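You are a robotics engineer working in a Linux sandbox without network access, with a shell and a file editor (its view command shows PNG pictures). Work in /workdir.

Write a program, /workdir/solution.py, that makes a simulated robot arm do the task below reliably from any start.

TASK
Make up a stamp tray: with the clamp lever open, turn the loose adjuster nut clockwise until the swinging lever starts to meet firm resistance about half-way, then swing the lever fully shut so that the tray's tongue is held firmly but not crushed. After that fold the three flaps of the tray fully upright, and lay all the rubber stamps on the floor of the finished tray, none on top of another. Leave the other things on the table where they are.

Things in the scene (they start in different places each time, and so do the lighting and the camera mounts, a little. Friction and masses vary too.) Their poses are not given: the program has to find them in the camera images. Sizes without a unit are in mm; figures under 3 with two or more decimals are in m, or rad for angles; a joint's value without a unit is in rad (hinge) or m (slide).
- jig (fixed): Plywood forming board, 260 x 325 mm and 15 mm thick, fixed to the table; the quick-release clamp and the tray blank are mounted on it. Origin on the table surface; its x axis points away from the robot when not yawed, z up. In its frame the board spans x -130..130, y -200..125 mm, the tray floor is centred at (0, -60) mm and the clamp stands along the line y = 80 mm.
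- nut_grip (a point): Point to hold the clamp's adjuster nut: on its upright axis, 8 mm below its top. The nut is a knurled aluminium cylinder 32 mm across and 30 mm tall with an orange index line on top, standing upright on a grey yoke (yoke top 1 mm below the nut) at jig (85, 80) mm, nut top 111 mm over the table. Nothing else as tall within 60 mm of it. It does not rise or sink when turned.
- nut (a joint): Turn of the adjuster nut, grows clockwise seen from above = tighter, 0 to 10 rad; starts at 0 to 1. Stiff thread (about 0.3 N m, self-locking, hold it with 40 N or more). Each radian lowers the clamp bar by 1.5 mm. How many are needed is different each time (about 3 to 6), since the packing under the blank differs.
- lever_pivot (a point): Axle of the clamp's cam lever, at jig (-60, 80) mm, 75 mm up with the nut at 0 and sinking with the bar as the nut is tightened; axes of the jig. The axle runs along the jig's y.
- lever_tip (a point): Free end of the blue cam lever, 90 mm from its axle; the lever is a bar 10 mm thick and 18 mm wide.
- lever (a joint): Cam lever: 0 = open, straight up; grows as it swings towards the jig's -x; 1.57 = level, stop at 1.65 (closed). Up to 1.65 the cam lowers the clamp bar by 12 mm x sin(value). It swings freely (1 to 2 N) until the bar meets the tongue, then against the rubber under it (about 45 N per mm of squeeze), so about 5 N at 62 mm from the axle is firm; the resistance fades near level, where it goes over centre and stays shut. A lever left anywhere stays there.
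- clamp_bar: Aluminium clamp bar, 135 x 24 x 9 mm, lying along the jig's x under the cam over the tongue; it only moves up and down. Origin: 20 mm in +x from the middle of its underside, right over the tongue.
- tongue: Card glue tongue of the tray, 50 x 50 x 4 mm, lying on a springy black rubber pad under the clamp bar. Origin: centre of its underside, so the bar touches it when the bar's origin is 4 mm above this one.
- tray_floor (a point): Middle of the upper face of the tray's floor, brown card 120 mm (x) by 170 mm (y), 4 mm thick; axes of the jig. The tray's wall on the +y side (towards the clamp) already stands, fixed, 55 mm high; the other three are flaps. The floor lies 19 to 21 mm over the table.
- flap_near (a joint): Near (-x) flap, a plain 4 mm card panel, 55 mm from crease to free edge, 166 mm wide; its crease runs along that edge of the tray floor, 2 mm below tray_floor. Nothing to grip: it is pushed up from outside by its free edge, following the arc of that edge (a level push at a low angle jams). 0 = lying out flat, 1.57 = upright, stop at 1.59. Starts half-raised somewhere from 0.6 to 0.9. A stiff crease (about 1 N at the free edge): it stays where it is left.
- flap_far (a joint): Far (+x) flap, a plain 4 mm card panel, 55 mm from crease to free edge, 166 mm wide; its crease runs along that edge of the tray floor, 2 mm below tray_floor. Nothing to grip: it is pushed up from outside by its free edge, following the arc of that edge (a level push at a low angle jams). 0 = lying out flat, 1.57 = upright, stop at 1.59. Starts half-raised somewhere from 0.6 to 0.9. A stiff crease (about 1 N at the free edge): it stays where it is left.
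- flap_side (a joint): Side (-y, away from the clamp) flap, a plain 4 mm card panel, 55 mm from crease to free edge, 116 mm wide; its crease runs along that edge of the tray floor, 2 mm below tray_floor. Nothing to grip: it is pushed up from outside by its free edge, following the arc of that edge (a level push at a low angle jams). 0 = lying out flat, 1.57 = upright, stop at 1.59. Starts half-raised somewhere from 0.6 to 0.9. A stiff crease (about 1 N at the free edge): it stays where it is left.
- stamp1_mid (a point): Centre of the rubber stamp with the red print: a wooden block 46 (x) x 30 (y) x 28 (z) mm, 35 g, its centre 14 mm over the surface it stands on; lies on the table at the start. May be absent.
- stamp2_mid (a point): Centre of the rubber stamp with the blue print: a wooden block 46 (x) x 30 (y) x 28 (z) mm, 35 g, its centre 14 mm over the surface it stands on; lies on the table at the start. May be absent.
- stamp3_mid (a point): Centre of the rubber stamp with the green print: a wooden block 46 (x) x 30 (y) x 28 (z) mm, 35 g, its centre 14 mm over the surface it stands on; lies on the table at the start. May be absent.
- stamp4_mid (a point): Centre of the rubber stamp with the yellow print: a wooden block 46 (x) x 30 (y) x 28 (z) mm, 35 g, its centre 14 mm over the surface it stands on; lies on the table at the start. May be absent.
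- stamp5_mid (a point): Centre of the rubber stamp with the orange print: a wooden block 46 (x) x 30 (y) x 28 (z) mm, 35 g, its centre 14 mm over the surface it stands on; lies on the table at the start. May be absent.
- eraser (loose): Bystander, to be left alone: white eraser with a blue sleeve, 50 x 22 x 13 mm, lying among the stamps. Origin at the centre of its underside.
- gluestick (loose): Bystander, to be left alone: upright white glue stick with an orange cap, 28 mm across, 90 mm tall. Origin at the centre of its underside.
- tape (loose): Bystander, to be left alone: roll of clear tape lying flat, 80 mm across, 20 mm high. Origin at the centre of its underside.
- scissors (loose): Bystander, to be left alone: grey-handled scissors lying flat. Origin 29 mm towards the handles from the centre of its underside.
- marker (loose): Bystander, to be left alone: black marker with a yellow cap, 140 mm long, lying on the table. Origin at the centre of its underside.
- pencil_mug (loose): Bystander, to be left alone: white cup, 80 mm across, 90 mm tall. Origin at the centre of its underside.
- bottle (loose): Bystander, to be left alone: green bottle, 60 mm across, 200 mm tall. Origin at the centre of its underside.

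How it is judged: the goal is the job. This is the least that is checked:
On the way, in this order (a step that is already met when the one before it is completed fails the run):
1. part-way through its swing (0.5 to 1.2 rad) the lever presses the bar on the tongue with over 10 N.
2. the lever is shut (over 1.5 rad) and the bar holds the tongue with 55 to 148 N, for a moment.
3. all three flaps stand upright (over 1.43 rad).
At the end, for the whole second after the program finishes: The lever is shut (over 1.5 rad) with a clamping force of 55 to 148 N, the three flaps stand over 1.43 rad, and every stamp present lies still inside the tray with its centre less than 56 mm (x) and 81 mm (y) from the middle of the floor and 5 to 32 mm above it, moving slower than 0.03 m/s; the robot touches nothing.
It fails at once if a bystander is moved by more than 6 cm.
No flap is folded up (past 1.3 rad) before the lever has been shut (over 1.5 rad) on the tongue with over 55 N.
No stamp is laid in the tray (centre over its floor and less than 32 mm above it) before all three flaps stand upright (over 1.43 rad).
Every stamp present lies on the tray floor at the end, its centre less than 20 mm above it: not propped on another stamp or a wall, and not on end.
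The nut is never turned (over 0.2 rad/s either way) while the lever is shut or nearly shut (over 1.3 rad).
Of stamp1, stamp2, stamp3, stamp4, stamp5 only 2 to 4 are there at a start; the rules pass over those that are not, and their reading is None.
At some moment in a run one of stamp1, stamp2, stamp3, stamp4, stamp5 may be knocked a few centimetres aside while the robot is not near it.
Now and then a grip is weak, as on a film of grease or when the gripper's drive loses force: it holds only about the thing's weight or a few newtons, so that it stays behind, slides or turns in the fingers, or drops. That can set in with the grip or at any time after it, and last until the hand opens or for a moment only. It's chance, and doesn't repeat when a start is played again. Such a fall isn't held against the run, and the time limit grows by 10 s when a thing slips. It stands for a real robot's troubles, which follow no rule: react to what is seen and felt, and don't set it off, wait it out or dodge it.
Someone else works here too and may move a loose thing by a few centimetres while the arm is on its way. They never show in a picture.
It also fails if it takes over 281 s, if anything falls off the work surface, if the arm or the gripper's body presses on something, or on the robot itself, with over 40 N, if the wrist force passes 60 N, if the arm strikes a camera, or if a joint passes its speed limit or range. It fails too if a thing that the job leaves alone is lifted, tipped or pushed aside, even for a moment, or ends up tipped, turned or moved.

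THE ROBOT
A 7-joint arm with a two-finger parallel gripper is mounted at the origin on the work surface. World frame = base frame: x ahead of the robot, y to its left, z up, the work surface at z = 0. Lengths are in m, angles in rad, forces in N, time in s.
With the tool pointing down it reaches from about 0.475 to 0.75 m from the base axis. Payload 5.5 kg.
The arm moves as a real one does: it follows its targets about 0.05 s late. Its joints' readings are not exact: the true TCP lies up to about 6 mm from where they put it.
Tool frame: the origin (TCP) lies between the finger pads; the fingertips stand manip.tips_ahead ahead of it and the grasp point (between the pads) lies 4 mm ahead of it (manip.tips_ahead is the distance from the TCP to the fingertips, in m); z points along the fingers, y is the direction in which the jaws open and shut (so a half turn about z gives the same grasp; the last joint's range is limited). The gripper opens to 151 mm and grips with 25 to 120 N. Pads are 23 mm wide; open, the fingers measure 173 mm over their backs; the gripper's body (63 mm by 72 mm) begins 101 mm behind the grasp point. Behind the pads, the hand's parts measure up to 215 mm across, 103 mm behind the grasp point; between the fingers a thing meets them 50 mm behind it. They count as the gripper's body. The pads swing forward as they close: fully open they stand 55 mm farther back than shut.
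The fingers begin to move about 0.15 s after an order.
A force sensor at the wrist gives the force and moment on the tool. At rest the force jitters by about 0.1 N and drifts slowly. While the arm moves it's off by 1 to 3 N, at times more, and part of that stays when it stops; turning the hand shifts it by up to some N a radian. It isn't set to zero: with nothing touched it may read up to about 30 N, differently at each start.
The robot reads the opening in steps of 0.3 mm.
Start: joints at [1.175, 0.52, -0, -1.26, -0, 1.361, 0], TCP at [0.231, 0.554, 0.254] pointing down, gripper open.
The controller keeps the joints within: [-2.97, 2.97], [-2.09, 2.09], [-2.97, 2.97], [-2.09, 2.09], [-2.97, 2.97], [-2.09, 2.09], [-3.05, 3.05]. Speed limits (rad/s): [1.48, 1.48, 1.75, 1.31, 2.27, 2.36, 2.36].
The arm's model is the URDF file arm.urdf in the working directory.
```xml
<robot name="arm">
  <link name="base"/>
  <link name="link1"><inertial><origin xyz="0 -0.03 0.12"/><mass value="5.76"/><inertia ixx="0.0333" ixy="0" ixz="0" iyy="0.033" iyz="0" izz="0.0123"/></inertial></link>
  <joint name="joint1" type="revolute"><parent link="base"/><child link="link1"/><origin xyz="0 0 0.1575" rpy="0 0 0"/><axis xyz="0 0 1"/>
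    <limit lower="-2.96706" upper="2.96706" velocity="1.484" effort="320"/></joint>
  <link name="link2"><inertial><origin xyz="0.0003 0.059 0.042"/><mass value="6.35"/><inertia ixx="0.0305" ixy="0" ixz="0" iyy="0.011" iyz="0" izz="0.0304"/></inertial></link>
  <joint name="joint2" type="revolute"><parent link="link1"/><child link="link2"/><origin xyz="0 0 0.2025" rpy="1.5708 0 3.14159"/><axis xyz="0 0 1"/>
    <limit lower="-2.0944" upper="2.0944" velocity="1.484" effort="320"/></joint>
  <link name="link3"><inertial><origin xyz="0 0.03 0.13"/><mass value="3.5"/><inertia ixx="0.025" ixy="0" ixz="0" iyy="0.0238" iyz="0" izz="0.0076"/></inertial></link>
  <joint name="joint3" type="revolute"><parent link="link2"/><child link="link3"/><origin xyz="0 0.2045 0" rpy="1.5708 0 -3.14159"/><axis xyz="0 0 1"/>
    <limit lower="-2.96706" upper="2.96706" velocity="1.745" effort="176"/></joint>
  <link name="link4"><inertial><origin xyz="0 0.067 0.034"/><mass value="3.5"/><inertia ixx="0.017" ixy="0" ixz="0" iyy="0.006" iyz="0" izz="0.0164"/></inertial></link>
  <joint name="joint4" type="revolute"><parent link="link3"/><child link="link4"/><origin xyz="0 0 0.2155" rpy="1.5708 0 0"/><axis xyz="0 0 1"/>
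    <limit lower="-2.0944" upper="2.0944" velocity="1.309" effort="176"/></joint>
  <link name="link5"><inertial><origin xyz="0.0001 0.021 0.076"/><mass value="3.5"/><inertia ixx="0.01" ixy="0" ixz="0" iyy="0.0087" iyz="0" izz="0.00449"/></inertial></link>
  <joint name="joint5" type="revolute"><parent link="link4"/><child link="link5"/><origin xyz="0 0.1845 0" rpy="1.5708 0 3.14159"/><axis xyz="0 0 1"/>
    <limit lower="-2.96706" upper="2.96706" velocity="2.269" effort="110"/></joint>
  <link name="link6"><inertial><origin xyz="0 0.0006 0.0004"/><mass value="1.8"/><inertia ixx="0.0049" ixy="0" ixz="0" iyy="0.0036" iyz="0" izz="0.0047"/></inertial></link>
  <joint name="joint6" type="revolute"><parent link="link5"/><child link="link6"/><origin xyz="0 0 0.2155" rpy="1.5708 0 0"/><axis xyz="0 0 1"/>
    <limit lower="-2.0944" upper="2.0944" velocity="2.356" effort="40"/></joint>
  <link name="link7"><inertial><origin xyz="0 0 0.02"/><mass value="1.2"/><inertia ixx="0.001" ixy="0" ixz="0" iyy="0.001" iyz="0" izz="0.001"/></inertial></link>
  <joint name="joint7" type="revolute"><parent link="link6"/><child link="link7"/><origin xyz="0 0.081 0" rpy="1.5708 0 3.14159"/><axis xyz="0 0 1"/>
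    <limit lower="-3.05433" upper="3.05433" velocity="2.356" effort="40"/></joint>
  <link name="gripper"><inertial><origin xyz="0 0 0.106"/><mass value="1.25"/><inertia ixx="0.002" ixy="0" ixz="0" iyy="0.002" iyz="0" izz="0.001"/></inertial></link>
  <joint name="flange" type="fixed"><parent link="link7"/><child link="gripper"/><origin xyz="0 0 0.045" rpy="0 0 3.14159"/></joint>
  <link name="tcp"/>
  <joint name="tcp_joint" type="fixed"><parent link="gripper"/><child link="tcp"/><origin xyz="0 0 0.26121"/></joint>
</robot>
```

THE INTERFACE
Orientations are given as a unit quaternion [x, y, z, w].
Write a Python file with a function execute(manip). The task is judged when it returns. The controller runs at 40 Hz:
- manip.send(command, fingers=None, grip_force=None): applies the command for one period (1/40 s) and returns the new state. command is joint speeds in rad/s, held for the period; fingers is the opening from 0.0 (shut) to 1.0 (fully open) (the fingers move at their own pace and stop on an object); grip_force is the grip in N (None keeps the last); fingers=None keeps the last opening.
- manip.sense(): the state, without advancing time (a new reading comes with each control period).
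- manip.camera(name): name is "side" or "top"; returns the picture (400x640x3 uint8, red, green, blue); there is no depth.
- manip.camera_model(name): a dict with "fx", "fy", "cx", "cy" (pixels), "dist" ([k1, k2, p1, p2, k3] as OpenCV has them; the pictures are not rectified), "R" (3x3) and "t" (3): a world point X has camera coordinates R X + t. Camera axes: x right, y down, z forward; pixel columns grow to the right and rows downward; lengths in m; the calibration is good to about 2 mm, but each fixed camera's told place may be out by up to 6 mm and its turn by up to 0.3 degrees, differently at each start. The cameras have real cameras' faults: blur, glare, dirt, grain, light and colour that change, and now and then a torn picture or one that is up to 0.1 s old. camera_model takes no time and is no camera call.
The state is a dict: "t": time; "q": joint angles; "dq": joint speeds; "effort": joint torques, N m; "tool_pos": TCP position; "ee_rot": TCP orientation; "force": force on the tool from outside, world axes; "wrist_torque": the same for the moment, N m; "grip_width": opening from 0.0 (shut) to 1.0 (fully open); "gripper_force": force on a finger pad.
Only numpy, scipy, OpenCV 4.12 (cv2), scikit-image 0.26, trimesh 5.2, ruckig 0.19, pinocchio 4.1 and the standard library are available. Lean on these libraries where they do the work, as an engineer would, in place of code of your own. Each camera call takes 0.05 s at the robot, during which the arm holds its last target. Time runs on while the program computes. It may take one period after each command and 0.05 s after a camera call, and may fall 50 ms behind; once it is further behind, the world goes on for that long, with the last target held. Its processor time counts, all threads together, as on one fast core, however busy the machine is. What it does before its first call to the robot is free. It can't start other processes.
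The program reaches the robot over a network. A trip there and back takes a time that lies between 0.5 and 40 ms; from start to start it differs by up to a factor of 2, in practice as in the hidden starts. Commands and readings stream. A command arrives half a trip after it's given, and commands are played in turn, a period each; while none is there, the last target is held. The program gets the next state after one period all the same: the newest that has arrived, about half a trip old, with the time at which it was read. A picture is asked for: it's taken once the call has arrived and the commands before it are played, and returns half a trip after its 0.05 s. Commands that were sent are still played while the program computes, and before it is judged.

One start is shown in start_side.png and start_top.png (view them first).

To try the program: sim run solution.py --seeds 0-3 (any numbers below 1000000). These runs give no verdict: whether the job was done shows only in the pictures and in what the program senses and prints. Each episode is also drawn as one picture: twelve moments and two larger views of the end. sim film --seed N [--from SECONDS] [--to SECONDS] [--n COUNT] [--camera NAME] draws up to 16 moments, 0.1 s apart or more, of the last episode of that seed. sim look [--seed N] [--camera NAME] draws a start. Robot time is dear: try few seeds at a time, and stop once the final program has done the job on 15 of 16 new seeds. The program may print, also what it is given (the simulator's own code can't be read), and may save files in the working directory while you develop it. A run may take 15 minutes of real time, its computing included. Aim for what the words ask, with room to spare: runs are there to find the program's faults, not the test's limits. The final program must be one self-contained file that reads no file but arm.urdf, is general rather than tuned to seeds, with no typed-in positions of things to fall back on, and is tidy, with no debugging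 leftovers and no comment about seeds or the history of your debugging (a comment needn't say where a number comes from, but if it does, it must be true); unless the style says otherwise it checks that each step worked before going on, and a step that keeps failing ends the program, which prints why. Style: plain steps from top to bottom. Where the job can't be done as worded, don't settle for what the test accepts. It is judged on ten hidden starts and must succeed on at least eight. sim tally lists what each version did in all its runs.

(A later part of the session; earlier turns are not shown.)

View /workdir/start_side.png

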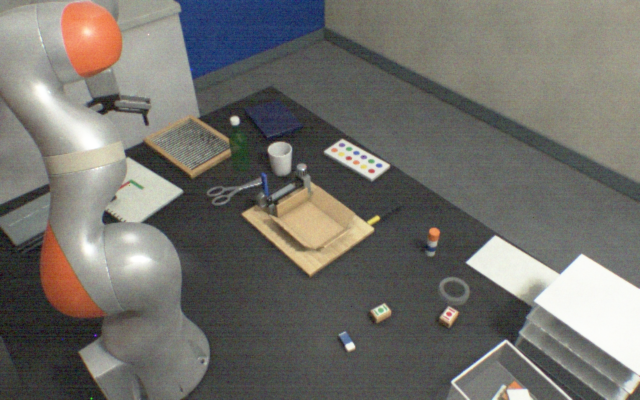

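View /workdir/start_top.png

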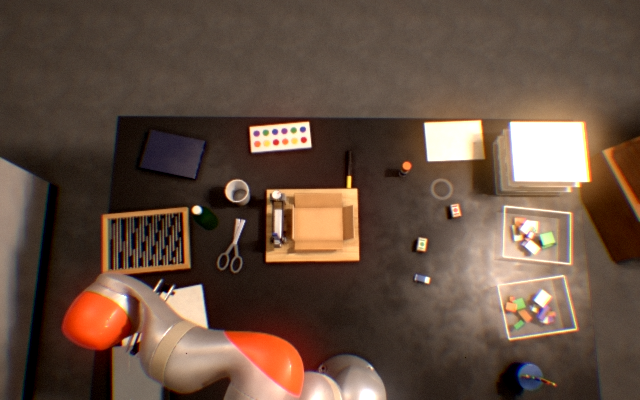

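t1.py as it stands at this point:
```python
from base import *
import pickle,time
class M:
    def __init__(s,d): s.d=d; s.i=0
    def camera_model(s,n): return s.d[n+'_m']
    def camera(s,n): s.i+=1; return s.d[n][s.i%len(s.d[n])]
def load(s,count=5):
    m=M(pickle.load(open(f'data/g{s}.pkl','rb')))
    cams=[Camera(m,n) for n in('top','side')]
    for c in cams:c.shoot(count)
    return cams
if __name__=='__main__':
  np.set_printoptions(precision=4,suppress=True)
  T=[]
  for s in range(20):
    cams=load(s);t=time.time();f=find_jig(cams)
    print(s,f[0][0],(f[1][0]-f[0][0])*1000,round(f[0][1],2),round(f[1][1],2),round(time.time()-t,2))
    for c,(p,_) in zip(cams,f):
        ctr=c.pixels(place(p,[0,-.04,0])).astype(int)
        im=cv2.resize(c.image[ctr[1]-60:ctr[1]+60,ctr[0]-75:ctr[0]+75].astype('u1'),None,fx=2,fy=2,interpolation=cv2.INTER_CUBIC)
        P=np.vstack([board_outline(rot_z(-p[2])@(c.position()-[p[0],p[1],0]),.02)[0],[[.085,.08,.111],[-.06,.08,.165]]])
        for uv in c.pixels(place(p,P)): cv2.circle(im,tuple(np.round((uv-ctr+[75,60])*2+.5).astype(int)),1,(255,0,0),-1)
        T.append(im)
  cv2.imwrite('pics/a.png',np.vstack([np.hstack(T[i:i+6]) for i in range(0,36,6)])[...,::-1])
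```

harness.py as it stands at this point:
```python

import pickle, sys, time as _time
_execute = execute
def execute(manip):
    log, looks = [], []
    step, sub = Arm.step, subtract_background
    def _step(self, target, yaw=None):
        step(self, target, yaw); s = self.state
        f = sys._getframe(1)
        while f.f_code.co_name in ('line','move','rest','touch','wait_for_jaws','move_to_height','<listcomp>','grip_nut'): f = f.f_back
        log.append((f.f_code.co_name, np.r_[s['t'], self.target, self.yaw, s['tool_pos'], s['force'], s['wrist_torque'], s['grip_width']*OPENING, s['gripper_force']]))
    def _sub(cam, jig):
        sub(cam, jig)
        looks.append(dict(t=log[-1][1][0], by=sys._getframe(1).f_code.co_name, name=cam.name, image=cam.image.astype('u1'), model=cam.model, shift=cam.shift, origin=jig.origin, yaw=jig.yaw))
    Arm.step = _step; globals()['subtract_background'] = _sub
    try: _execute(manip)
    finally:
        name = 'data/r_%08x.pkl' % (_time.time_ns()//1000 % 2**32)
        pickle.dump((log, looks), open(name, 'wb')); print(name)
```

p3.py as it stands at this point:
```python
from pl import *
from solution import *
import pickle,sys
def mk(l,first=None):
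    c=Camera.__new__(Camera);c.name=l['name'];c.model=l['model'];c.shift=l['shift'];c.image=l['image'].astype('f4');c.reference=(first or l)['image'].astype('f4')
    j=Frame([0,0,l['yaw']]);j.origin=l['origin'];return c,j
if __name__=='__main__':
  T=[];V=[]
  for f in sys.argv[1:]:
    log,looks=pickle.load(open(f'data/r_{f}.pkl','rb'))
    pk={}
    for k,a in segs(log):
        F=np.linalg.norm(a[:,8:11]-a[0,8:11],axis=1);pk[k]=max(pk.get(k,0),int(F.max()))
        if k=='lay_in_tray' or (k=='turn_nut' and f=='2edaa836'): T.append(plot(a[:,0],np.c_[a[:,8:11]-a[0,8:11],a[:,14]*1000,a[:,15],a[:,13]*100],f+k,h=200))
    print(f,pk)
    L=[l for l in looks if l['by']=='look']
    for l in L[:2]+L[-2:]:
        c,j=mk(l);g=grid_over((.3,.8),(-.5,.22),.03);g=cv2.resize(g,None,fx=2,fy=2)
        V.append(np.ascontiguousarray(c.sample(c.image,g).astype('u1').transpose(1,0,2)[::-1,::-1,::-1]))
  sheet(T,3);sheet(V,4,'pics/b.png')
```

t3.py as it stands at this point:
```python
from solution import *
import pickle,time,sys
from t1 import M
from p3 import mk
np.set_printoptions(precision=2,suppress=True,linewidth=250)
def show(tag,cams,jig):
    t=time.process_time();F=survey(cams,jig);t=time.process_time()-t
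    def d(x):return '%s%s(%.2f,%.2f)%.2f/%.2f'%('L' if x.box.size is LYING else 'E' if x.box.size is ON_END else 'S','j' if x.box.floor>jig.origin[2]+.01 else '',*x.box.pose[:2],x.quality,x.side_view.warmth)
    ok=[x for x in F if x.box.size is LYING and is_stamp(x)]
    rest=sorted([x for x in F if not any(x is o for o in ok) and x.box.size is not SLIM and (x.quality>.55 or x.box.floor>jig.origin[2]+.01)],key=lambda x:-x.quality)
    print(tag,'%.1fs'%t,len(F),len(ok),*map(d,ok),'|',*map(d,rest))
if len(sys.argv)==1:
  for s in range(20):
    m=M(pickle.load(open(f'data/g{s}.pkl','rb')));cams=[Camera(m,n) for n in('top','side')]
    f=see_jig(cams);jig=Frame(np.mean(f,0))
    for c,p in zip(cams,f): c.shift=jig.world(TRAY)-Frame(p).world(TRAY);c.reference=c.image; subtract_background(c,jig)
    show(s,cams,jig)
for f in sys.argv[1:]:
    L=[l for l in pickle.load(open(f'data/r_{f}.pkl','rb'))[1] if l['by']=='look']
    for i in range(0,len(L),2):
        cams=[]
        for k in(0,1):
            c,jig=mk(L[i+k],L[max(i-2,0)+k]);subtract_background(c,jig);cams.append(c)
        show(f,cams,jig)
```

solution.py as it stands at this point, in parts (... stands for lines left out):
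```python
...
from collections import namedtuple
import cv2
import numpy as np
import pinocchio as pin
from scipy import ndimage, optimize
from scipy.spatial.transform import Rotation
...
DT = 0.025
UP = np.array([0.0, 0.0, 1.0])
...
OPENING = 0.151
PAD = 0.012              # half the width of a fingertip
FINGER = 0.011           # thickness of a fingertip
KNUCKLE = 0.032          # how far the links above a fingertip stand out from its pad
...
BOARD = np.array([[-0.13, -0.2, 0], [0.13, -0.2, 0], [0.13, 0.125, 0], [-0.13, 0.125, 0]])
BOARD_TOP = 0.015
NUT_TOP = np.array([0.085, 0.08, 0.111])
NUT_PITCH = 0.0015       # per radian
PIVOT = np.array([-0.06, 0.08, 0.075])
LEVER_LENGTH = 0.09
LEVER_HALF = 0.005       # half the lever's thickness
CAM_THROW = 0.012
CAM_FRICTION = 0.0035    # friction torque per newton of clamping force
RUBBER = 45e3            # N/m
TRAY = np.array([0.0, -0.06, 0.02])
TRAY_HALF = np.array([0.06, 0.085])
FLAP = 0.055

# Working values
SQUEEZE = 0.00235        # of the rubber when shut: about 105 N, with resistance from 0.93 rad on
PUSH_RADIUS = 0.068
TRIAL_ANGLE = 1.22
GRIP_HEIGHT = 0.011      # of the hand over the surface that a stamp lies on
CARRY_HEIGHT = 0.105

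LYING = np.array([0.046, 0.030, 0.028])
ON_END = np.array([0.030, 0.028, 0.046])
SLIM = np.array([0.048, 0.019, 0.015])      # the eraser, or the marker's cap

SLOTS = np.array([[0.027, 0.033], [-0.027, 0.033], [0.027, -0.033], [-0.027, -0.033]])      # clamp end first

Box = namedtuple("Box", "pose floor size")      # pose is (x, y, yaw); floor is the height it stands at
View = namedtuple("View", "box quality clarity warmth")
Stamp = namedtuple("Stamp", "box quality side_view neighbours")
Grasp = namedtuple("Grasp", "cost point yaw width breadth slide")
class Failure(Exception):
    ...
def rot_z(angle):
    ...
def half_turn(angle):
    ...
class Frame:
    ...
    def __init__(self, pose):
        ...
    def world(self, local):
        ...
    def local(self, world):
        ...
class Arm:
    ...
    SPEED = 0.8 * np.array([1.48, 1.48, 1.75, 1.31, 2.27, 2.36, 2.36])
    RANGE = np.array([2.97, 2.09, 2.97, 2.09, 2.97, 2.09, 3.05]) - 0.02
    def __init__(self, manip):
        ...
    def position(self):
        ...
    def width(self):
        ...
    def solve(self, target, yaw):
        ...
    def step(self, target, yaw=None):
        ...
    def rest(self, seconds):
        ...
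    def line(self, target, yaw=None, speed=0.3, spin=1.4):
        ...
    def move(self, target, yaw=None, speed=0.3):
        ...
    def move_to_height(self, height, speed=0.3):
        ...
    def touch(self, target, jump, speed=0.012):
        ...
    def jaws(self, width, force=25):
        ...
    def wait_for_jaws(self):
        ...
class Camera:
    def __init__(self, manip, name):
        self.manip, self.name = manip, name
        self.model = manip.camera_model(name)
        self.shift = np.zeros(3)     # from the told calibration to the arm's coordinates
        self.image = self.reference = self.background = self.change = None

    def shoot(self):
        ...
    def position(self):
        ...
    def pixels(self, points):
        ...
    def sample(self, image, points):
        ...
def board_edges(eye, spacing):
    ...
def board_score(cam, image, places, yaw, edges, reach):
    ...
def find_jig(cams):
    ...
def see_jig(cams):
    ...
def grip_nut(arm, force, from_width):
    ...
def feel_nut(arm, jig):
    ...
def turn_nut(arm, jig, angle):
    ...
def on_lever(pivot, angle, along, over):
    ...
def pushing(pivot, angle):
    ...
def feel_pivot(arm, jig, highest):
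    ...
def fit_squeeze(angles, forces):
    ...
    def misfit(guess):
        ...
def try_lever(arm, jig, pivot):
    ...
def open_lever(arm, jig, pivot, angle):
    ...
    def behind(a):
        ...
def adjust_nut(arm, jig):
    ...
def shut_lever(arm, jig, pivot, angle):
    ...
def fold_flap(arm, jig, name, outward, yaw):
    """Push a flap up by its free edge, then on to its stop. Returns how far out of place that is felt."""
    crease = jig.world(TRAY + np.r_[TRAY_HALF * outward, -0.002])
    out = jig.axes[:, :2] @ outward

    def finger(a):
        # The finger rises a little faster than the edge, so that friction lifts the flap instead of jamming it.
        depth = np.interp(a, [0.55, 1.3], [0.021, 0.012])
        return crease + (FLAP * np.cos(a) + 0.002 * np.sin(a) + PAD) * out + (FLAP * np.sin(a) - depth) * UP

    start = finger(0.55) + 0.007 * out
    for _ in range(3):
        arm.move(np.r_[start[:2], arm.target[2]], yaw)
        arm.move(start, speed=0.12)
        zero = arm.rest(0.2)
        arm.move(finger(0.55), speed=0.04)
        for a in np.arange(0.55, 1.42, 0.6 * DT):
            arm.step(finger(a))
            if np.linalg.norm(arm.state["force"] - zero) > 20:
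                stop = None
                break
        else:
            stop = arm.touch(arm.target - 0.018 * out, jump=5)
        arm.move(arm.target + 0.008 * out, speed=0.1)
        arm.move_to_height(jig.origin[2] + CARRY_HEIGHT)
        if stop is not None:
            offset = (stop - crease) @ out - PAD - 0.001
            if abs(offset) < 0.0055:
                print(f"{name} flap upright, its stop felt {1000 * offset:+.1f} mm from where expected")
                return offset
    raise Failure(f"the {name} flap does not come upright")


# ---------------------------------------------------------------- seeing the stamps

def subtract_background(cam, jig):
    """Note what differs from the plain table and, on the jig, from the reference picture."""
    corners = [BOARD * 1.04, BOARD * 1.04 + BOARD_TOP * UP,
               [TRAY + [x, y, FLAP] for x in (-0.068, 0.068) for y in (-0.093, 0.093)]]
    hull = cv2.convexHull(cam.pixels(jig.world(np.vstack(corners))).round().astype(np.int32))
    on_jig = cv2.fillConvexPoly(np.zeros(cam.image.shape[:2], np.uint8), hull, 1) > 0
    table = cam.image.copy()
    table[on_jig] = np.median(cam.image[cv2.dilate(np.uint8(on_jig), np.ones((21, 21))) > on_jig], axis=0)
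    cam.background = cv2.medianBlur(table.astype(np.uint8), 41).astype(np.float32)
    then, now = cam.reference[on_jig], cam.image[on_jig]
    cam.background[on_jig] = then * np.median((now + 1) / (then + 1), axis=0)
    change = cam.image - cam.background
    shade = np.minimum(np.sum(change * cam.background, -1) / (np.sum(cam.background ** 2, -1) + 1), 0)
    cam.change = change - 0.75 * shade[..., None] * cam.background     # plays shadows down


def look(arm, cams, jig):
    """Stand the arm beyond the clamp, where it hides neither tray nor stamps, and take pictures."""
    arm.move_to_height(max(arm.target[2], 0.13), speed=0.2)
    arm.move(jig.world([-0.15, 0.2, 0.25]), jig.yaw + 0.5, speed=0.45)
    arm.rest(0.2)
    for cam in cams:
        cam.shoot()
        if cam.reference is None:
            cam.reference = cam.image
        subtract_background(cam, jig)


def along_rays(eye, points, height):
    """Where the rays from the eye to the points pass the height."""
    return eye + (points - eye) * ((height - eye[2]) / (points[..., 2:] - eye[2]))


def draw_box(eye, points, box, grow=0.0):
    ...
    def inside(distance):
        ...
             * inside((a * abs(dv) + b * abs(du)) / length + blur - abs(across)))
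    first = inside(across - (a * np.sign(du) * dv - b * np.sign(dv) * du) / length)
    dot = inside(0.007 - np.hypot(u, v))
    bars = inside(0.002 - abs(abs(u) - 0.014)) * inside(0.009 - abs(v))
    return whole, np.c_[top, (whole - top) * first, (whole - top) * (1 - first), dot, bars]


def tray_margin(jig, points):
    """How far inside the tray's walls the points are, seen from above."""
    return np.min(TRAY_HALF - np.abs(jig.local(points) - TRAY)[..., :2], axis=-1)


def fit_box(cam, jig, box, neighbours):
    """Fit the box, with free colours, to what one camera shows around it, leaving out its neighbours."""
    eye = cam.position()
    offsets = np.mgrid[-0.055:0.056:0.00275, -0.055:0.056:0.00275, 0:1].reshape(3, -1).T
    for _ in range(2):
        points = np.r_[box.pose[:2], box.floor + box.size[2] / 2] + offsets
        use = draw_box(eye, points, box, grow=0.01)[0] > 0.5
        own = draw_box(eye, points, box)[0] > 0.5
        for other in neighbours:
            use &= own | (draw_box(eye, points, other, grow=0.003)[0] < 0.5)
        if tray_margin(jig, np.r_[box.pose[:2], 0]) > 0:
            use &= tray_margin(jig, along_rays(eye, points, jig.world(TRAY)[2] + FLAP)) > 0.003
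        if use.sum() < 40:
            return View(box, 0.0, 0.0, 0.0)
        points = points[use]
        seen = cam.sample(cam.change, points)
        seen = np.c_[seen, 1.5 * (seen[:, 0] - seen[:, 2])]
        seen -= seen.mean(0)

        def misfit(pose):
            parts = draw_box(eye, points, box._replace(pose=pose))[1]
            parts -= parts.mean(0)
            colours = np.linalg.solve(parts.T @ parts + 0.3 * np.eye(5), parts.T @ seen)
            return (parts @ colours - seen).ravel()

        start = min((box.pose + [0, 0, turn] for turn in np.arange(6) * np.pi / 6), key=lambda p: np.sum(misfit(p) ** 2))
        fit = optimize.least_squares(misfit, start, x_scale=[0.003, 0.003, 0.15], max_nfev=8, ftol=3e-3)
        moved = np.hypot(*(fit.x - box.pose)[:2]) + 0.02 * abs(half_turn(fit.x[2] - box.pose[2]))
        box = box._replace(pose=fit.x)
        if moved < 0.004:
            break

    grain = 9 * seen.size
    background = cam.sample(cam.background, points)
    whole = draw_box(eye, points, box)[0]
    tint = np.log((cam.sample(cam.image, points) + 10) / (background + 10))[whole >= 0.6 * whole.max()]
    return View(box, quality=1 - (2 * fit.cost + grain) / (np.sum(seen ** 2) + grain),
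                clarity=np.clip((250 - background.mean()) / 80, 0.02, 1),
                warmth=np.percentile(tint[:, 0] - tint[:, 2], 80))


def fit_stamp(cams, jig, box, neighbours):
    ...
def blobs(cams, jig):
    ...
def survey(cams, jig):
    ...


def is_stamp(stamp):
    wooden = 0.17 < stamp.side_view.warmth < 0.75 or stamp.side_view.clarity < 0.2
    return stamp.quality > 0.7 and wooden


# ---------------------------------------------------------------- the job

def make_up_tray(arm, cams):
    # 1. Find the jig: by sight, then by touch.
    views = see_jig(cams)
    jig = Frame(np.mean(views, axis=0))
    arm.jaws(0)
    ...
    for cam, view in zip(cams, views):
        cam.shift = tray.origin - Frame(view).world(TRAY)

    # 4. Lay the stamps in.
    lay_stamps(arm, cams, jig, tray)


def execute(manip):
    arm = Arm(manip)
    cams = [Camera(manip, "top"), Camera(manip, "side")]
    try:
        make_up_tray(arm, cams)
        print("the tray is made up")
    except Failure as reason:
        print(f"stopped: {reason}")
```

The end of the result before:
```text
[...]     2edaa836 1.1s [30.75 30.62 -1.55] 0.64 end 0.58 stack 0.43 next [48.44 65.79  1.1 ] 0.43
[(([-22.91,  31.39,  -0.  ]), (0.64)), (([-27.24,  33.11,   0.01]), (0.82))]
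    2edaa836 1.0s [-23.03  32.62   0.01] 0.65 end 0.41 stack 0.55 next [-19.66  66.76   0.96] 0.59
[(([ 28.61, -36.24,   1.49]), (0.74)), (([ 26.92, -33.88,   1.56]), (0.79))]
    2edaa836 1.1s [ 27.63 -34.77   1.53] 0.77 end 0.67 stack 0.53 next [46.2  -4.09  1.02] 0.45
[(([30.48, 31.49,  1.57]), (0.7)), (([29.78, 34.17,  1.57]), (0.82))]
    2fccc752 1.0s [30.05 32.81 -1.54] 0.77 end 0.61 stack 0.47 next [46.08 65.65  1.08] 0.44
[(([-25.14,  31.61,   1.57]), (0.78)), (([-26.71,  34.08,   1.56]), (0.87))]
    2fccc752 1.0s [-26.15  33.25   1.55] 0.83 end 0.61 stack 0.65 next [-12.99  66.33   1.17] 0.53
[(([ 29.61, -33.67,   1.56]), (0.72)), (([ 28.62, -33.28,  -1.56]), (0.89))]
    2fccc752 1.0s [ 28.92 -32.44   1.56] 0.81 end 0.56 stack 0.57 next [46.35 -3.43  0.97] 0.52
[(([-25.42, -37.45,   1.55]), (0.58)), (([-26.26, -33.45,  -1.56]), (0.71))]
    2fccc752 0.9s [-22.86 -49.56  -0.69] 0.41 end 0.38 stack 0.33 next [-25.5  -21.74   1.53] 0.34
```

```bash
cd /workdir; python - <<'E'
s=open('solution.py').read()
def between(a,b,new):
    global s
    i=s.index(a);j=s.index(b,i);s=s[:i]+new+s[j:]
between('def subtract_background','def along_rays','''def subtract(cam, background):
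    """Note what differs from the background, playing shadows down."""
    change = cam.image - background
    shade = np.minimum(np.sum(change * background, -1) / (np.sum(background ** 2, -1) + 1), 0)
    cam.background, cam.change = background, change - 0.75 * shade[..., None] * background


def subtract_table(cam, jig):
    """Bring out what lies on the plain table; the jig is left out."""
    corners = [BOARD * 1.04, BOARD * 1.04 + BOARD_TOP * UP,
               [TRAY + [x, y, FLAP] for x in (-0.068, 0.068) for y in (-0.093, 0.093)]]
    hull = cv2.convexHull(cam.pixels(jig.world(np.vstack(corners))).round().astype(np.int32))
    on_jig = cv2.fillConvexPoly(np.zeros(cam.image.shape[:2], np.uint8), hull, 1) > 0
    table = cam.image.copy()
    table[on_jig] = np.median(cam.image[cv2.dilate(np.uint8(on_jig), np.ones((21, 21))) > on_jig], axis=0)
    table = cv2.medianBlur(table.astype(np.uint8), 41)
    subtract(cam, np.where(on_jig[..., None], cam.image, table))


def subtract_earlier(cam):
    """Bring out what has changed since the earlier picture, whatever the light did."""
    gain = cv2.medianBlur(np.uint8(np.clip(128 * (cam.image + 1) / (cam.earlier + 1), 0, 255)), 41)
    subtract(cam, cam.earlier * gain / 128)


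def look(arm, cams, jig):
    """Stand the arm beyond the clamp, where it hides neither tray nor stamps, and take pictures."""
    arm.move_to_height(max(arm.target[2], 0.13), speed=0.2)
    arm.move(jig.world([-0.15, 0.2, 0.25]), jig.yaw + 0.5, speed=0.45)
    arm.rest(0.2)
    for cam in cams:
        cam.shoot()
        subtract_table(cam, jig)


''')
s=s.replace("self.reference","self.earlier")
between('def tray_margin','def fit_box','''def tray_margin(jig, points):
    """How far inside the tray's walls the points are, seen from above."""
    return np.min(TRAY_HALF - np.abs(jig.local(points) - TRAY)[..., :2], axis=-1)


def ground(jig, points):
    """The height of the table, the board or the tray's floor under the points."""
    local = jig.local(points)[..., :2]
    on_board = np.all((local > BOARD[0, :2]) & (local < BOARD[2, :2]), axis=-1)
    return jig.origin[2] + np.where(tray_margin(jig, points) > 0, TRAY[2], BOARD_TOP * on_board)


def beyond(box, points):
    """Roughly how far outside the box the points are, seen from above."""
    return np.max(np.abs(Frame(box.pose).local(points)[..., :2]) - box.size[:2] / 2, axis=-1)


''')
between('def blobs','# ---------------------------------------------------------------- the job','''def search_grid(jig, height):
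    """Points at a height over the ground, and which of them are in reach on the tray's side of the clamp."""
    x, y = np.meshgrid(np.arange(0.26, 0.82, CELL), np.arange(-0.52, 0.3, CELL), indexing="ij")
    grid = np.dstack([x, y, np.zeros_like(x)])
    grid[..., 2] = ground(jig, grid) + height
    reach = np.hypot(x, y)
    return grid, (jig.local(grid)[..., 1] < TRAY[1] + TRAY_HALF[1]) & (reach > 0.35) & (reach < 0.8)


def blobs(cams, jig):
    """Rough boxes where something of about a stamp's size stands out from the table."""
    grid, searched = search_grid(jig, 0.02)
    maps = [np.abs(cam.sample(cam.change, grid)).max(-1) for cam in cams]
    standing_out = sum(m / (ndimage.maximum_filter(cv2.GaussianBlur(m, (0, 0), 2), 15) + 15) for m in maps)
    window = CELL * np.mgrid[-13:14, -13:14, 0:1][..., 0].transpose(1, 2, 0)
    yaws, scores = np.arange(12) * np.pi / 12, []
    for yaw in yaws:
        distance = beyond(Box([0, 0, yaw], 0, LYING), window)
        core, rim = distance < 0, (distance > 0.003) & (distance < 0.011)
        scores.append(cv2.filter2D(standing_out, -1, core / core.sum() - 0.7 * rim / rim.sum()))
    score, turn = np.max(scores, axis=0) * searched, yaws[np.argmax(scores, axis=0)]

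    boxes = []
    while score.max() > 0.4 and len(boxes) < 24:
        at = np.unravel_index(score.argmax(), score.shape)
        boxes.append(Box(np.r_[grid[at][:2], turn[at]], jig.origin[2], LYING))
        score[beyond(boxes[-1], grid) < 0.013] = 0
    return boxes


def looks_wooden(stamp):
    """Wood is warmer in colour than the eraser, but not as orange as the glue stick's cap."""
    side = stamp.side_view
    if side.clarity < 0.2:
        return stamp.quality > 0.8
    return side.warmth > 0.17 and stamp.quality > 0.64 + 1.5 * max(side.warmth - 0.55, 0)


def stamps_on_table(cams, jig):
    """The blobs of a wooden colour that a lying stamp explains better than the other shapes do."""
    boxes, found = blobs(cams, jig), []
    for box in boxes:
        near = [other for other in boxes if 0 < np.hypot(*(other.pose - box.pose)[:2]) < 0.08]
        stamp = fit_stamp(cams, jig, box, near)
        if (looks_wooden(stamp)
                and all(beyond(other.box, np.r_[stamp.box.pose[:2], 0]) > 0.005 for other in found)
                and all(fit_stamp(cams, jig, box._replace(size=size), near).quality < stamp.quality
                        for size in (ON_END, SLIM))):
            found.append(stamp)
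    return found


def still_there(side, jig, stamp):
    """A last look from the side, under the waiting hand."""
    then = stamp.side_view
    if then.quality < 0.5:
        return True
    side.shoot()
    subtract_table(side, jig)
    now = fit_box(side, jig, then.box, stamp.neighbours)
    moved = now.box.pose - then.box.pose
    return np.hypot(*moved[:2]) < 0.004 and abs(half_turn(moved[2])) < 0.2 and now.quality > 0.6 * then.quality


# ---------------------------------------------------------------- picking a stamp up

def solid(cams, jig, laid, points):
    """From 0 to 1, how sure it is that something stands at the points: seen by both cameras, or known."""
    seen = []
    for cam in cams:
        level = cam.sample(cam.background, points).mean(-1)
        excess = cam.sample(cam.change, points).max(-1) / (5 + 0.12 * np.minimum(level, 255 - level))
        seen.append(np.where(level > 245, 1, np.clip(excess - 0.5, 0, 1)))
    height = points[..., 2] - ground(jig, points)
    known = (height < 0) | ((np.abs(tray_margin(jig, points)) < 0.004) & (height < FLAP + 0.005))
    for box in laid:
        known |= (beyond(box, points) < 0.002) & (height < box.size[2] + 0.002)
    return np.maximum(np.min(seen, axis=0) * (ground(jig, points) <= jig.origin[2]), known)


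def patch(frame, half_x, near_y, far_y, height):
    """Points that fill a level rectangle in the frame."""
    x, y = np.meshgrid(np.linspace(-half_x, half_x, 11), np.linspace(near_y, far_y, 9))
    return frame.world(np.dstack([x, y, np.full_like(x, height)])).reshape(-1, 3)


def plan_grasp(cams, jig, laid, box):
    """The grip with most room for the fingers; end to end by choice, as the stamp then cannot swing on end."""
    options = []
    for turn, width, breadth, dislike in ((np.pi / 2, *box.size[:2], 0.0), (0.0, *box.size[1::-1], 0.04)):
        bearing = np.arctan2(box.pose[1], box.pose[0])
        yaw = bearing + half_turn(box.pose[2] + turn - bearing)
        for slide in (0.0, breadth / 5, -breadth / 5):
            point = Frame([*box.pose[:2], yaw]).world([slide, 0, box.floor + GRIP_HEIGHT])
            pad, cost = width / 2 + GRIP_PLAY, dislike + 8 * abs(slide)
            for finger in (Frame([*point[:2], yaw]), Frame([*point[:2], yaw + np.pi])):
                tip = patch(finger, PAD + 0.004, pad, pad + FINGER + 0.004, box.floor + 0.015)
                links = patch(finger, PAD + 0.012, pad, pad + KNUCKLE + 0.005, box.floor)
                tall = np.min([solid(cams, jig, laid, links + z * UP) for z in (0.02, 0.05, 0.075)], axis=0)
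                cost += np.mean(solid(cams, jig, laid, tip)) + 2 * np.mean(tall)
            options.append(Grasp(cost, point, yaw, width, breadth, slide))
    return min(options, key=lambda grasp: grasp.cost)


def hover(arm, grasp):
    arm.jaws(grasp.width + 2 * GRIP_PLAY)
    arm.move(np.r_[grasp.point[:2], 0.14], grasp.yaw, speed=0.45)
    arm.rest(0.2)


def holding(arm):
    return arm.width() > 0.022


def pick_up(arm, jig, grasp):
    """From the hovering pose. Returns whether the stamp is in the hand, at carrying height."""
    arm.move(grasp.point + 0.019 * UP, speed=0.2 if grasp.point[2] < jig.origin[2] + BOARD_TOP else 0.02)
    if arm.touch(grasp.point, jump=5) is not None:
        print("a finger came down on something")
        return False
    for _ in range(3):
        for width in np.r_[np.arange(arm.width(), grasp.width - 0.006, -0.04 * DT), 0]:
            arm.jaws(width, STAMP_GRIP)
            arm.step(arm.target)
        arm.wait_for_jaws()
        gripped = arm.width()
        if not (holding(arm) and gripped < grasp.width + 0.004):
            print(f"no good grip on the stamp: the jaws stand at {1000 * gripped:.0f} mm")
            break
        arm.move(grasp.point + 0.004 * UP, speed=0.03)
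        arm.rest(0.15)
        if arm.state["gripper_force"] > 0.7 * STAMP_GRIP:
            arm.move_to_height(jig.origin[2] + CARRY_HEIGHT, speed=0.15)
            if not holding(arm):
                print("the stamp slipped out as it was lifted")
            return holding(arm)
        print("the grip is weak; taking it again")
        arm.move(grasp.point, speed=0.01)
        arm.jaws(grasp.width + 2 * GRIP_PLAY)
        arm.wait_for_jaws()
    arm.jaws(grasp.width + 2 * GRIP_PLAY)
    arm.wait_for_jaws()
    return False


# ---------------------------------------------------------------- laying a stamp down

def plan_place(jig, grasp, laid, blocked):
    """The hand's pose for laying down: clear of walls and stamps, and as near to a slot as that allows."""
    def outline(x, half_x, half_y):
        points = patch(Frame([x, 0, 0]), half_x, -half_y, half_y, 0).reshape(9, 11, 3)
        return np.vstack([points[0], points[-1], points[:, 0], points[:, -1]])

    # Along the pads the stamp's place in the hand is only known from the pictures.
    stamp = outline(-grasp.slide, grasp.breadth / 2 + 0.004, grasp.width / 2)
    fingers = outline(0, PAD + 0.001, grasp.width / 2 + RELEASE_PLAY + FINGER)
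    knuckles = outline(0, PAD + 0.002, grasp.width / 2 + RELEASE_PLAY + FINGER + 0.006)    # at the walls' rim
    places = np.mgrid[-0.042:0.043:0.0015, -0.066:0.067:0.0015].reshape(2, -1).T
    centres = jig.world(TRAY + np.c_[places, np.zeros(len(places))])
    off_slot = np.min(np.linalg.norm(places[:, None] - SLOTS, axis=-1) + 0.004 * np.arange(len(SLOTS)), axis=1)

    options = []
    for turn in (0.0, np.pi / 2):
        yaw = grasp.yaw + half_turn(jig.yaw + turn - grasp.yaw)
        hands = centres + rot_z(yaw) @ [grasp.slide, 0, 0]
        low, high = (hands[:, None] + np.vstack([stamp, part]) @ rot_z(yaw).T for part in (fingers, knuckles))
        room = tray_margin(jig, high).min(1) - 0.003
        for box in laid:
            room = np.min([room, beyond(box, low).min(1), beyond(box, centres)], axis=0)
        for point in blocked:
            room -= 0.02 * (np.linalg.norm((hands - point)[:, :2], axis=1) < 0.008)
        merit = np.minimum(room, 0.006) - 0.1 * off_slot - 0.002 * turn
        i = merit.argmax()
        options.append((merit[i], room[i], hands[i], yaw, centres[i]))
    _, room, hand, yaw, centre = max(options, key=lambda option: option[0])
    if room < -0.004:
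        raise Failure("there is no room left in the tray")
    return hand, yaw, Box(np.r_[centre[:2], yaw], centre[2], np.array([grasp.breadth, grasp.width, LYING[2]]))


def lay_down(arm, jig, grasp, laid):
    """Carry the stamp over and lower it until it is felt on the floor. Returns its box, or None if it fell."""
    blocked = []
    for _ in range(4):
        floor, yaw, box = plan_place(jig, grasp, laid, blocked)
        for _ in arm.line(np.r_[floor[:2], arm.target[2]], yaw, speed=0.25):
            if not holding(arm):
                print("the stamp fell on the way")
                return None
        down = arm.touch(floor + (GRIP_HEIGHT + 0.006) * UP, jump=4, speed=0.015)
        if down is None and holding(arm):
            down = arm.touch(floor + (GRIP_HEIGHT - 0.005) * UP, jump=4, speed=0.007)
        if not holding(arm):
            print("the stamp fell as it was lowered")
            return None
        early = 0.0 if down is None else (down - floor)[2] - GRIP_HEIGHT
        if down is not None:
            arm.move_to_height(down[2] + 0.0005, speed=0.02)
        if early < 0.016:      # it may have slid down in the fingers by that much
            arm.jaws(arm.width() + 0.001 + 2 * RELEASE_PLAY)
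            arm.wait_for_jaws()
            arm.move_to_height(0.13, speed=0.12)
            if down is None or early > 0.004:
                print("the stamp had slipped in the fingers")
                return None
            return box
        print("the stamp came down on something; trying beside it")
        blocked.append(floor)
        arm.move_to_height(jig.origin[2] + CARRY_HEIGHT, speed=0.12)
    raise Failure("the stamp cannot be lowered to the tray's floor")


# ---------------------------------------------------------------- a stamp that got away

def feel_top(arm, jig, box):
    """Lower the shut fingers on to the box's middle. Returns the height of what is felt there, or None."""
    place = np.r_[box.pose[:2], box.floor]
    arm.jaws(0)
    arm.move(np.r_[place[:2], 0.14], jig.yaw)
    arm.move(place + 0.065 * UP, speed=0.1)
    felt = arm.touch(place + 0.02 * UP, jump=5)
    arm.move_to_height(0.14, speed=0.2)
    return None if felt is None else felt[2]


def find_stray(arm, cams, jig, laid, lost_at):
    """Find the stamp that was lost near a point by what has changed in the pictures, and feel how it lies."""
    grid, searched = search_grid(jig, 0.026)
    for cam in cams:
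        subtract_earlier(cam)
    change = sum(cv2.GaussianBlur(np.abs(cam.sample(cam.change, grid)).max(-1), (0, 0), 3) for cam in cams)
    change *= searched * np.exp(-np.sum((grid - lost_at)[..., :2] ** 2, axis=-1) / 0.15 ** 2)

    def best_fit(place, floor, size):
        starts = place + np.mgrid[-0.007:0.008:0.007, -0.007:0.008:0.007].reshape(2, -1).T
        fits = [fit_stamp(cams, jig, Box(np.r_[start, yaw], floor, size), [])
                for start in starts for yaw in (jig.yaw, jig.yaw + np.pi / 2)]
        near = [fit for fit in fits if np.hypot(*(fit.box.pose[:2] - place)) < 0.018]
        return max(near, key=lambda fit: fit.quality).box if near else Box(np.r_[place, jig.yaw], floor, size)

    for _ in range(3):
        peak = grid[np.unravel_index(change.argmax(), change.shape)]
        change[np.linalg.norm((grid - peak)[..., :2], axis=-1) < 0.025] = 0
        box = best_fit(peak[:2], float(ground(jig, peak)), LYING)
        top = feel_top(arm, jig, box)
        if top is None:
            continue
        if abs(top - box.floor - ON_END[2]) < 0.003:
            box = best_fit(box.pose[:2], box.floor, ON_END)
        elif top - box.floor > 0.033:
            box = best_fit(box.pose[:2], top - LYING[2], LYING)
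        elif any(beyond(other, np.r_[box.pose[:2], 0]) < 0.005 for other in laid):
            continue
        for cam in cams:
            subtract_table(cam, jig)
        return box
    raise Failure("the stamp that fell cannot be found")


def tip_over(arm, cams, jig, laid, box):
    """Push over a stamp that stands on end, towards the side with most room."""
    def crowding(frame):
        lanes = [patch(frame, 0.018, -0.05, -0.022, box.floor + 0.04), patch(frame, 0.018, 0.03, 0.065, box.floor + 0.015)]
        return np.mean(solid(cams, jig, laid, np.vstack(lanes)))

    way = min((Frame(box.pose + [0, 0, k * np.pi / 2]) for k in range(4)), key=crowding)
    start, end = way.world([[0, -0.034, box.floor + 0.039], [0, 0.012, box.floor + 0.039]])
    arm.move(np.r_[start[:2], 0.14], half_turn(way.yaw))
    arm.move(start + 0.022 * UP, speed=0.1)
    if arm.touch(start, jump=5) is None:
        arm.touch(end, jump=5, speed=0.02)
    arm.move_to_height(0.14, speed=0.1)


def lay_stamps(arm, cams, jig):
    """Lay in one stamp after another, looking afresh each time. Returns whether any fell."""
    laid, count, lost_at, doubted, fell = [], 2, None, np.zeros(3), False
    for _ in range(14):
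        look(arm, cams, jig)
        loose = stamps_on_table(cams, jig)
        count = max(count, len(laid) + len(loose))
        print(f"{len(laid)} in the tray, {len(loose)} on the table")
        if len(laid) == count:
            return fell

        if lost_at is not None and len(laid) + len(loose) < count:
            box, fell = find_stray(arm, cams, jig, laid, lost_at), True
            lost_at = np.r_[box.pose[:2], box.floor]
            if box.size is ON_END:
                print("it stands on end; tipping it over")
                tip_over(arm, cams, jig, laid, box)
                continue
            if tray_margin(jig, lost_at) > 0 and box.floor < jig.world(TRAY)[2] + 0.001:
                print("it lies flat in the tray")
                laid.append(box)
                lost_at = None
                continue
            print("picking it up again")
            grasp = plan_grasp(cams, jig, laid, box)
            hover(arm, grasp)
        elif loose:
            for cam in cams:
                cam.earlier = cam.image
            grasp, stamp = min(((plan_grasp(cams, jig, laid, s.box), s) for s in loose), key=lambda pair: pair[0].cost)
            hover(arm, grasp)
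            if np.linalg.norm(grasp.point - doubted) > 0.004 and not still_there(cams[1], jig, stamp):
                print("the stamp seems to have moved")
                doubted = grasp.point
                continue
        else:
            continue

        box = lay_down(arm, jig, grasp, laid) if pick_up(arm, jig, grasp) else None
        lost_at = arm.position() if box is None else None
        if box is not None:
            laid.append(box)
    raise Failure(f"only {len(laid)} of {count} stamps are in the tray")


''')
between('    # 3. Fold','def execute','''    # 3. Fold the flaps. Their stops show just where the tray is, and so how far out each camera is.
    jig.origin = jig.world(fold_flaps(arm, jig))
    for cam, view in zip(cams, views):
        cam.shift = jig.world(TRAY) - Frame(view).world(TRAY)

    # 4. Lay the stamps in. Whatever fell, or was fetched back, may have nudged a flap.
    if lay_stamps(arm, cams, jig):
        fold_flaps(arm, jig)


''')
s=s.replace('''    raise Failure(f"the {name} flap does not come upright")
''','''    raise Failure(f"the {name} flap does not come upright")


def fold_flaps(arm, jig):
    """Returns how far from its expected place the tray was felt, in the jig's frame."""
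    near = fold_flap(arm, jig, "near", [-1, 0], jig.yaw)
    far = fold_flap(arm, jig, "far", [1, 0], jig.yaw)
    side = fold_flap(arm, jig, "side", [0, -1], jig.yaw - np.pi / 2)
    return np.array([(far - near) / 2, (far + near) / 2 - side, 0])
''')
s=s.replace("CARRY_HEIGHT = 0.105\n","""CARRY_HEIGHT = 0.105
STAMP_GRIP = 35
GRIP_PLAY = 0.008        # between pad and stamp, on the way down to it
RELEASE_PLAY = 0.003     # and on the way out of the tray
CELL = 0.003             # of the maps in which stamps are searched for
""")
open('solution.py','w').write(s)
h=open('harness.py').read()
h=h.replace("subtract_background","subtract_table")
h=h.replace("    try: _execute","""    pg=plan_grasp; pp=plan_place; tt=Arm.touch
    def _pp(*a):
        r=pp(*a); print('   place',np.round(1000*(a[0].local(r[0])-TRAY)),'w',a[1].width,'slide %.3f cost %.2f'%(a[1].slide,a[1].cost),'t %.0f'%log[-1][1][0]); return r
    globals()['plan_place']=_pp
    try: _execute""")
open('harness.py','w').write(h)
s=open('p3.py').read().replace("c.reference","c.earlier").replace("if k=='lay_in_tray' or (k=='turn_nut' and f=='2edaa836')","if k=='lay_down'")
open('p3.py','w').write(s)
E
cat > t3.py <<'E'
from solution import *
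import pickle,time,sys
from t1 import M
from p3 import mk
def show(tag,cams,jig):
    t=time.process_time();F=stamps_on_table(cams,jig);t=time.process_time()-t
    G=[plan_grasp(cams,jig,[],x.box) for x in F]
    print(tag,'%.1fs'%t,len(F),*['(%.2f,%.2f)%.2f/%.2f w%d s%d c%.2f'%(*x.box.pose[:2],x.quality,x.side_view.warmth,g.width*1e3,g.slide*1e3,g.cost) for x,g in zip(F,G)])
if len(sys.argv)==1:
  for s in range(20):
    m=M(pickle.load(open(f'data/g{s}.pkl','rb')));cams=[Camera(m,n) for n in('top','side')]
    f=see_jig(cams);jig=Frame(np.mean(f,0))
    for c,p in zip(cams,f): c.shift=jig.world(TRAY)-Frame(p).world(TRAY); subtract_table(c,jig)
    show(s,cams,jig)
  import itertools
  jig=Frame([.55,.1,0])
  for ws in [(46,46,46,46),(30,30,30,30),(30,46,46,30),(46,30,30,46),(46,46,46,30)]:
    laid=[];t=time.process_time()
    for w in ws:
        h,y,b=plan_place(jig,Grasp(0,0,-.5,w/1e3,(76-w)/1e3,0),laid,[]);laid.append(b);print(w,np.round(1e3*(jig.local(h)-TRAY))[:2],round(y,2),end='; ')
    print(time.process_time()-t)
for f in sys.argv[1:]:
    L=[l for l in pickle.load(open(f'data/r_{f}.pkl','rb'))[1] if l['by']=='look']
    for i in range(0,len(L),2):
        cams=[]
        for k in(0,1):
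            c,jig=mk(L[i+k]);subtract_table(c,jig);cams.append(c)
        show(f,cams,jig)
E
export OMP_NUM_THREADS=1; python t3.py; python t3.py 30d3f1b3 2edaa836
```

```text
0 0.7s 2 (0.62,-0.26)0.87/0.59 w46 s0 c0.03 (0.51,-0.38)0.88/0.50 w46 s0 c0.00
1 0.7s 2 (0.61,-0.37)0.87/0.45 w30 s0 c0.04 (0.60,-0.27)0.88/0.40 w46 s0 c0.00
2 0.6s 2 (0.41,-0.36)0.94/0.56 w46 s0 c0.00 (0.52,-0.39)0.90/0.49 w46 s0 c0.06
3 0.7s 2 (0.39,-0.27)0.85/0.39 w30 s0 c0.04 (0.49,-0.28)0.90/0.44 w30 s0 c0.04
4 0.8s 4 (0.49,-0.39)0.89/0.47 w46 s0 c0.02 (0.38,-0.27)0.86/0.45 w46 s0 c0.00 (0.60,-0.37)0.86/0.46 w46 s0 c0.00 (0.50,-0.26)0.88/0.43 w46 s0 c0.00
5 0.8s 2 (0.38,-0.27)0.87/0.47 w46 s0 c0.00 (0.49,-0.38)0.85/0.44 w46 s0 c0.00
6 0.7s 3 (0.50,-0.26)0.88/0.46 w46 s0 c0.00 (0.60,-0.38)0.89/0.48 w46 s0 c0.01 (0.51,-0.38)0.90/0.47 w46 s0 c0.00
7 0.8s 2 (0.38,-0.27)0.89/0.45 w46 s0 c0.00 (0.62,-0.26)0.85/0.44 w46 s0 c0.00
8 0.8s 4 (0.50,-0.26)0.90/0.43 w30 s0 c0.04 (0.38,-0.28)0.90/0.45 w46 s0 c0.03 (0.39,-0.39)0.88/0.43 w46 s0 c0.00 (0.50,-0.41)0.90/0.42 w46 s0 c0.02
9 0.7s 2 (0.40,-0.38)0.82/0.39 w46 s0 c0.00 (0.61,-0.37)0.80/0.45 w46 s0 c0.00
10 0.7s 3 (0.59,-0.37)0.89/0.38 w46 s0 c0.00 (0.61,-0.27)0.92/0.39 w30 s0 c0.04 (0.51,-0.38)0.89/0.41 w46 s0 c0.00
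11 1.0s 4 (0.39,-0.26)0.79/0.44 w46 s0 c0.00 (0.62,-0.25)0.85/0.42 w46 s0 c0.02 (0.50,-0.39)0.85/0.28 w46 s0 c0.03 (0.59,-0.39)0.85/0.26 w46 s0 c0.15
12 0.8s 3 (0.62,-0.26)0.90/0.43 w46 s0 c0.01 (0.61,-0.37)0.88/0.45 w46 s0 c0.01 (0.51,-0.39)0.84/0.46 w46 s0 c0.00
13 0.6s 2 (0.50,-0.27)0.90/0.50 w46 s0 c0.00 (0.61,-0.37)0.94/0.53 w46 s0 c0.00
14 0.6s 2 (0.49,-0.39)0.85/0.36 w46 s0 c0.00 (0.39,-0.38)0.87/0.43 w46 s0 c0.00
15 0.7s 3 (0.40,-0.26)0.89/0.50 w46 s0 c0.00 (0.51,-0.27)0.90/0.48 w46 s0 c0.00 (0.60,-0.39)0.75/0.36 w46 s0 c0.00
16 0.8s 4 (0.49,-0.26)0.90/0.43 w46 s0 c0.00 (0.39,-0.28)0.89/0.42 w46 s0 c0.00 (0.50,-0.40)0.88/0.35 w46 s0 c0.00 (0.61,-0.26)0.88/0.39 w46 s0 c0.02
17 0.8s 4 (0.50,-0.37)0.89/0.43 w46 s0 c0.00 (0.61,-0.37)0.87/0.38 w46 s0 c0.00 (0.38,-0.38)0.91/0.47 w46 s0 c0.00 (0.39,-0.27)0.91/0.46 w46 s0 c0.01
18 0.9s 4 (0.38,-0.37)0.85/0.40 w46 s0 c0.00 (0.40,-0.25)0.89/0.30 w46 s0 c0.00 (0.62,-0.38)0.83/0.35 w46 s0 c0.00 (0.50,-0.27)0.89/0.41 w46 s0 c0.00
19 0.7s 4 (0.60,-0.38)0.88/0.39 w46 s0 c0.00 (0.63,-0.26)0.93/0.43 w46 s0 c0.00 (0.51,-0.37)0.85/0.42 w46 s0 c0.00 (0.40,-0.38)0.86/0.50 w46 s0 c0.00
46 [27. 33.] 0.0; 46 [-27.  33.] 0.0; 46 [ 27. -33.] 0.0; 46 [-27. -33.] 0.0; 0.5992360390000009
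30 [24. 33.] 0.0; 30 [ 24. -33.] 0.0; 30 [-28.  33.] 0.0; 30 [-28. -33.] 0.0; 0.5738193500000008
30 [24. 33.] 0.0; 46 [-27.  33.] 0.0; 46 [ 27. -33.] 0.0; 30 [-24. -33.] 0.0; 0.5730800200000026
46 [27. 33.] 0.0; 30 [-24.  33.] 0.0; 30 [ 24. -33.] 0.0; 46 [-27. -33.] 0.0; 0.5692781989999993
46 [27. 33.] 0.0; 46 [-27.  33.] 0.0; 46 [ 27. -33.] 0.0; 30 [-24. -33.] 0.0; 0.5743925110000028
30d3f1b3 0.8s 4 (0.60,-0.39)0.82/0.40 w46 s0 c0.00 (0.67,-0.24)0.86/0.35 w30 s0 c0.04 (0.51,-0.39)0.85/0.32 w46 s0 c0.01 (0.40,-0.26)0.81/0.48 w46 s0 c0.00
30d3f1b3 0.8s 3 (0.51,-0.39)0.84/0.32 w46 s0 c0.01 (0.40,-0.26)0.77/0.49 w46 s0 c0.00 (0.67,-0.24)0.86/0.37 w30 s0 c0.04
30d3f1b3 0.7s 2 (0.67,-0.24)0.85/0.40 w30 s0 c0.04 (0.40,-0.26)0.81/0.46 w46 s0 c0.00
30d3f1b3 0.8s 1 (0.67,-0.24)0.85/0.45 w30 s0 c0.04
30d3f1b3 0.6s 0
2edaa836 0.7s 3 (0.62,-0.26)0.90/0.44 w46 s0 c0.01 (0.58,-0.38)0.82/0.44 w46 s0 c0.00 (0.62,-0.37)0.81/0.38 w30 s0 c0.10
2edaa836 0.7s 2 (0.62,-0.37)0.82/0.38 w30 s0 c0.12 (0.58,-0.38)0.82/0.43 w46 s0 c0.00
2edaa836 0.6s 1 (0.58,-0.38)0.84/0.45 w46 s0 c0.00
2edaa836 0.5s 0
```

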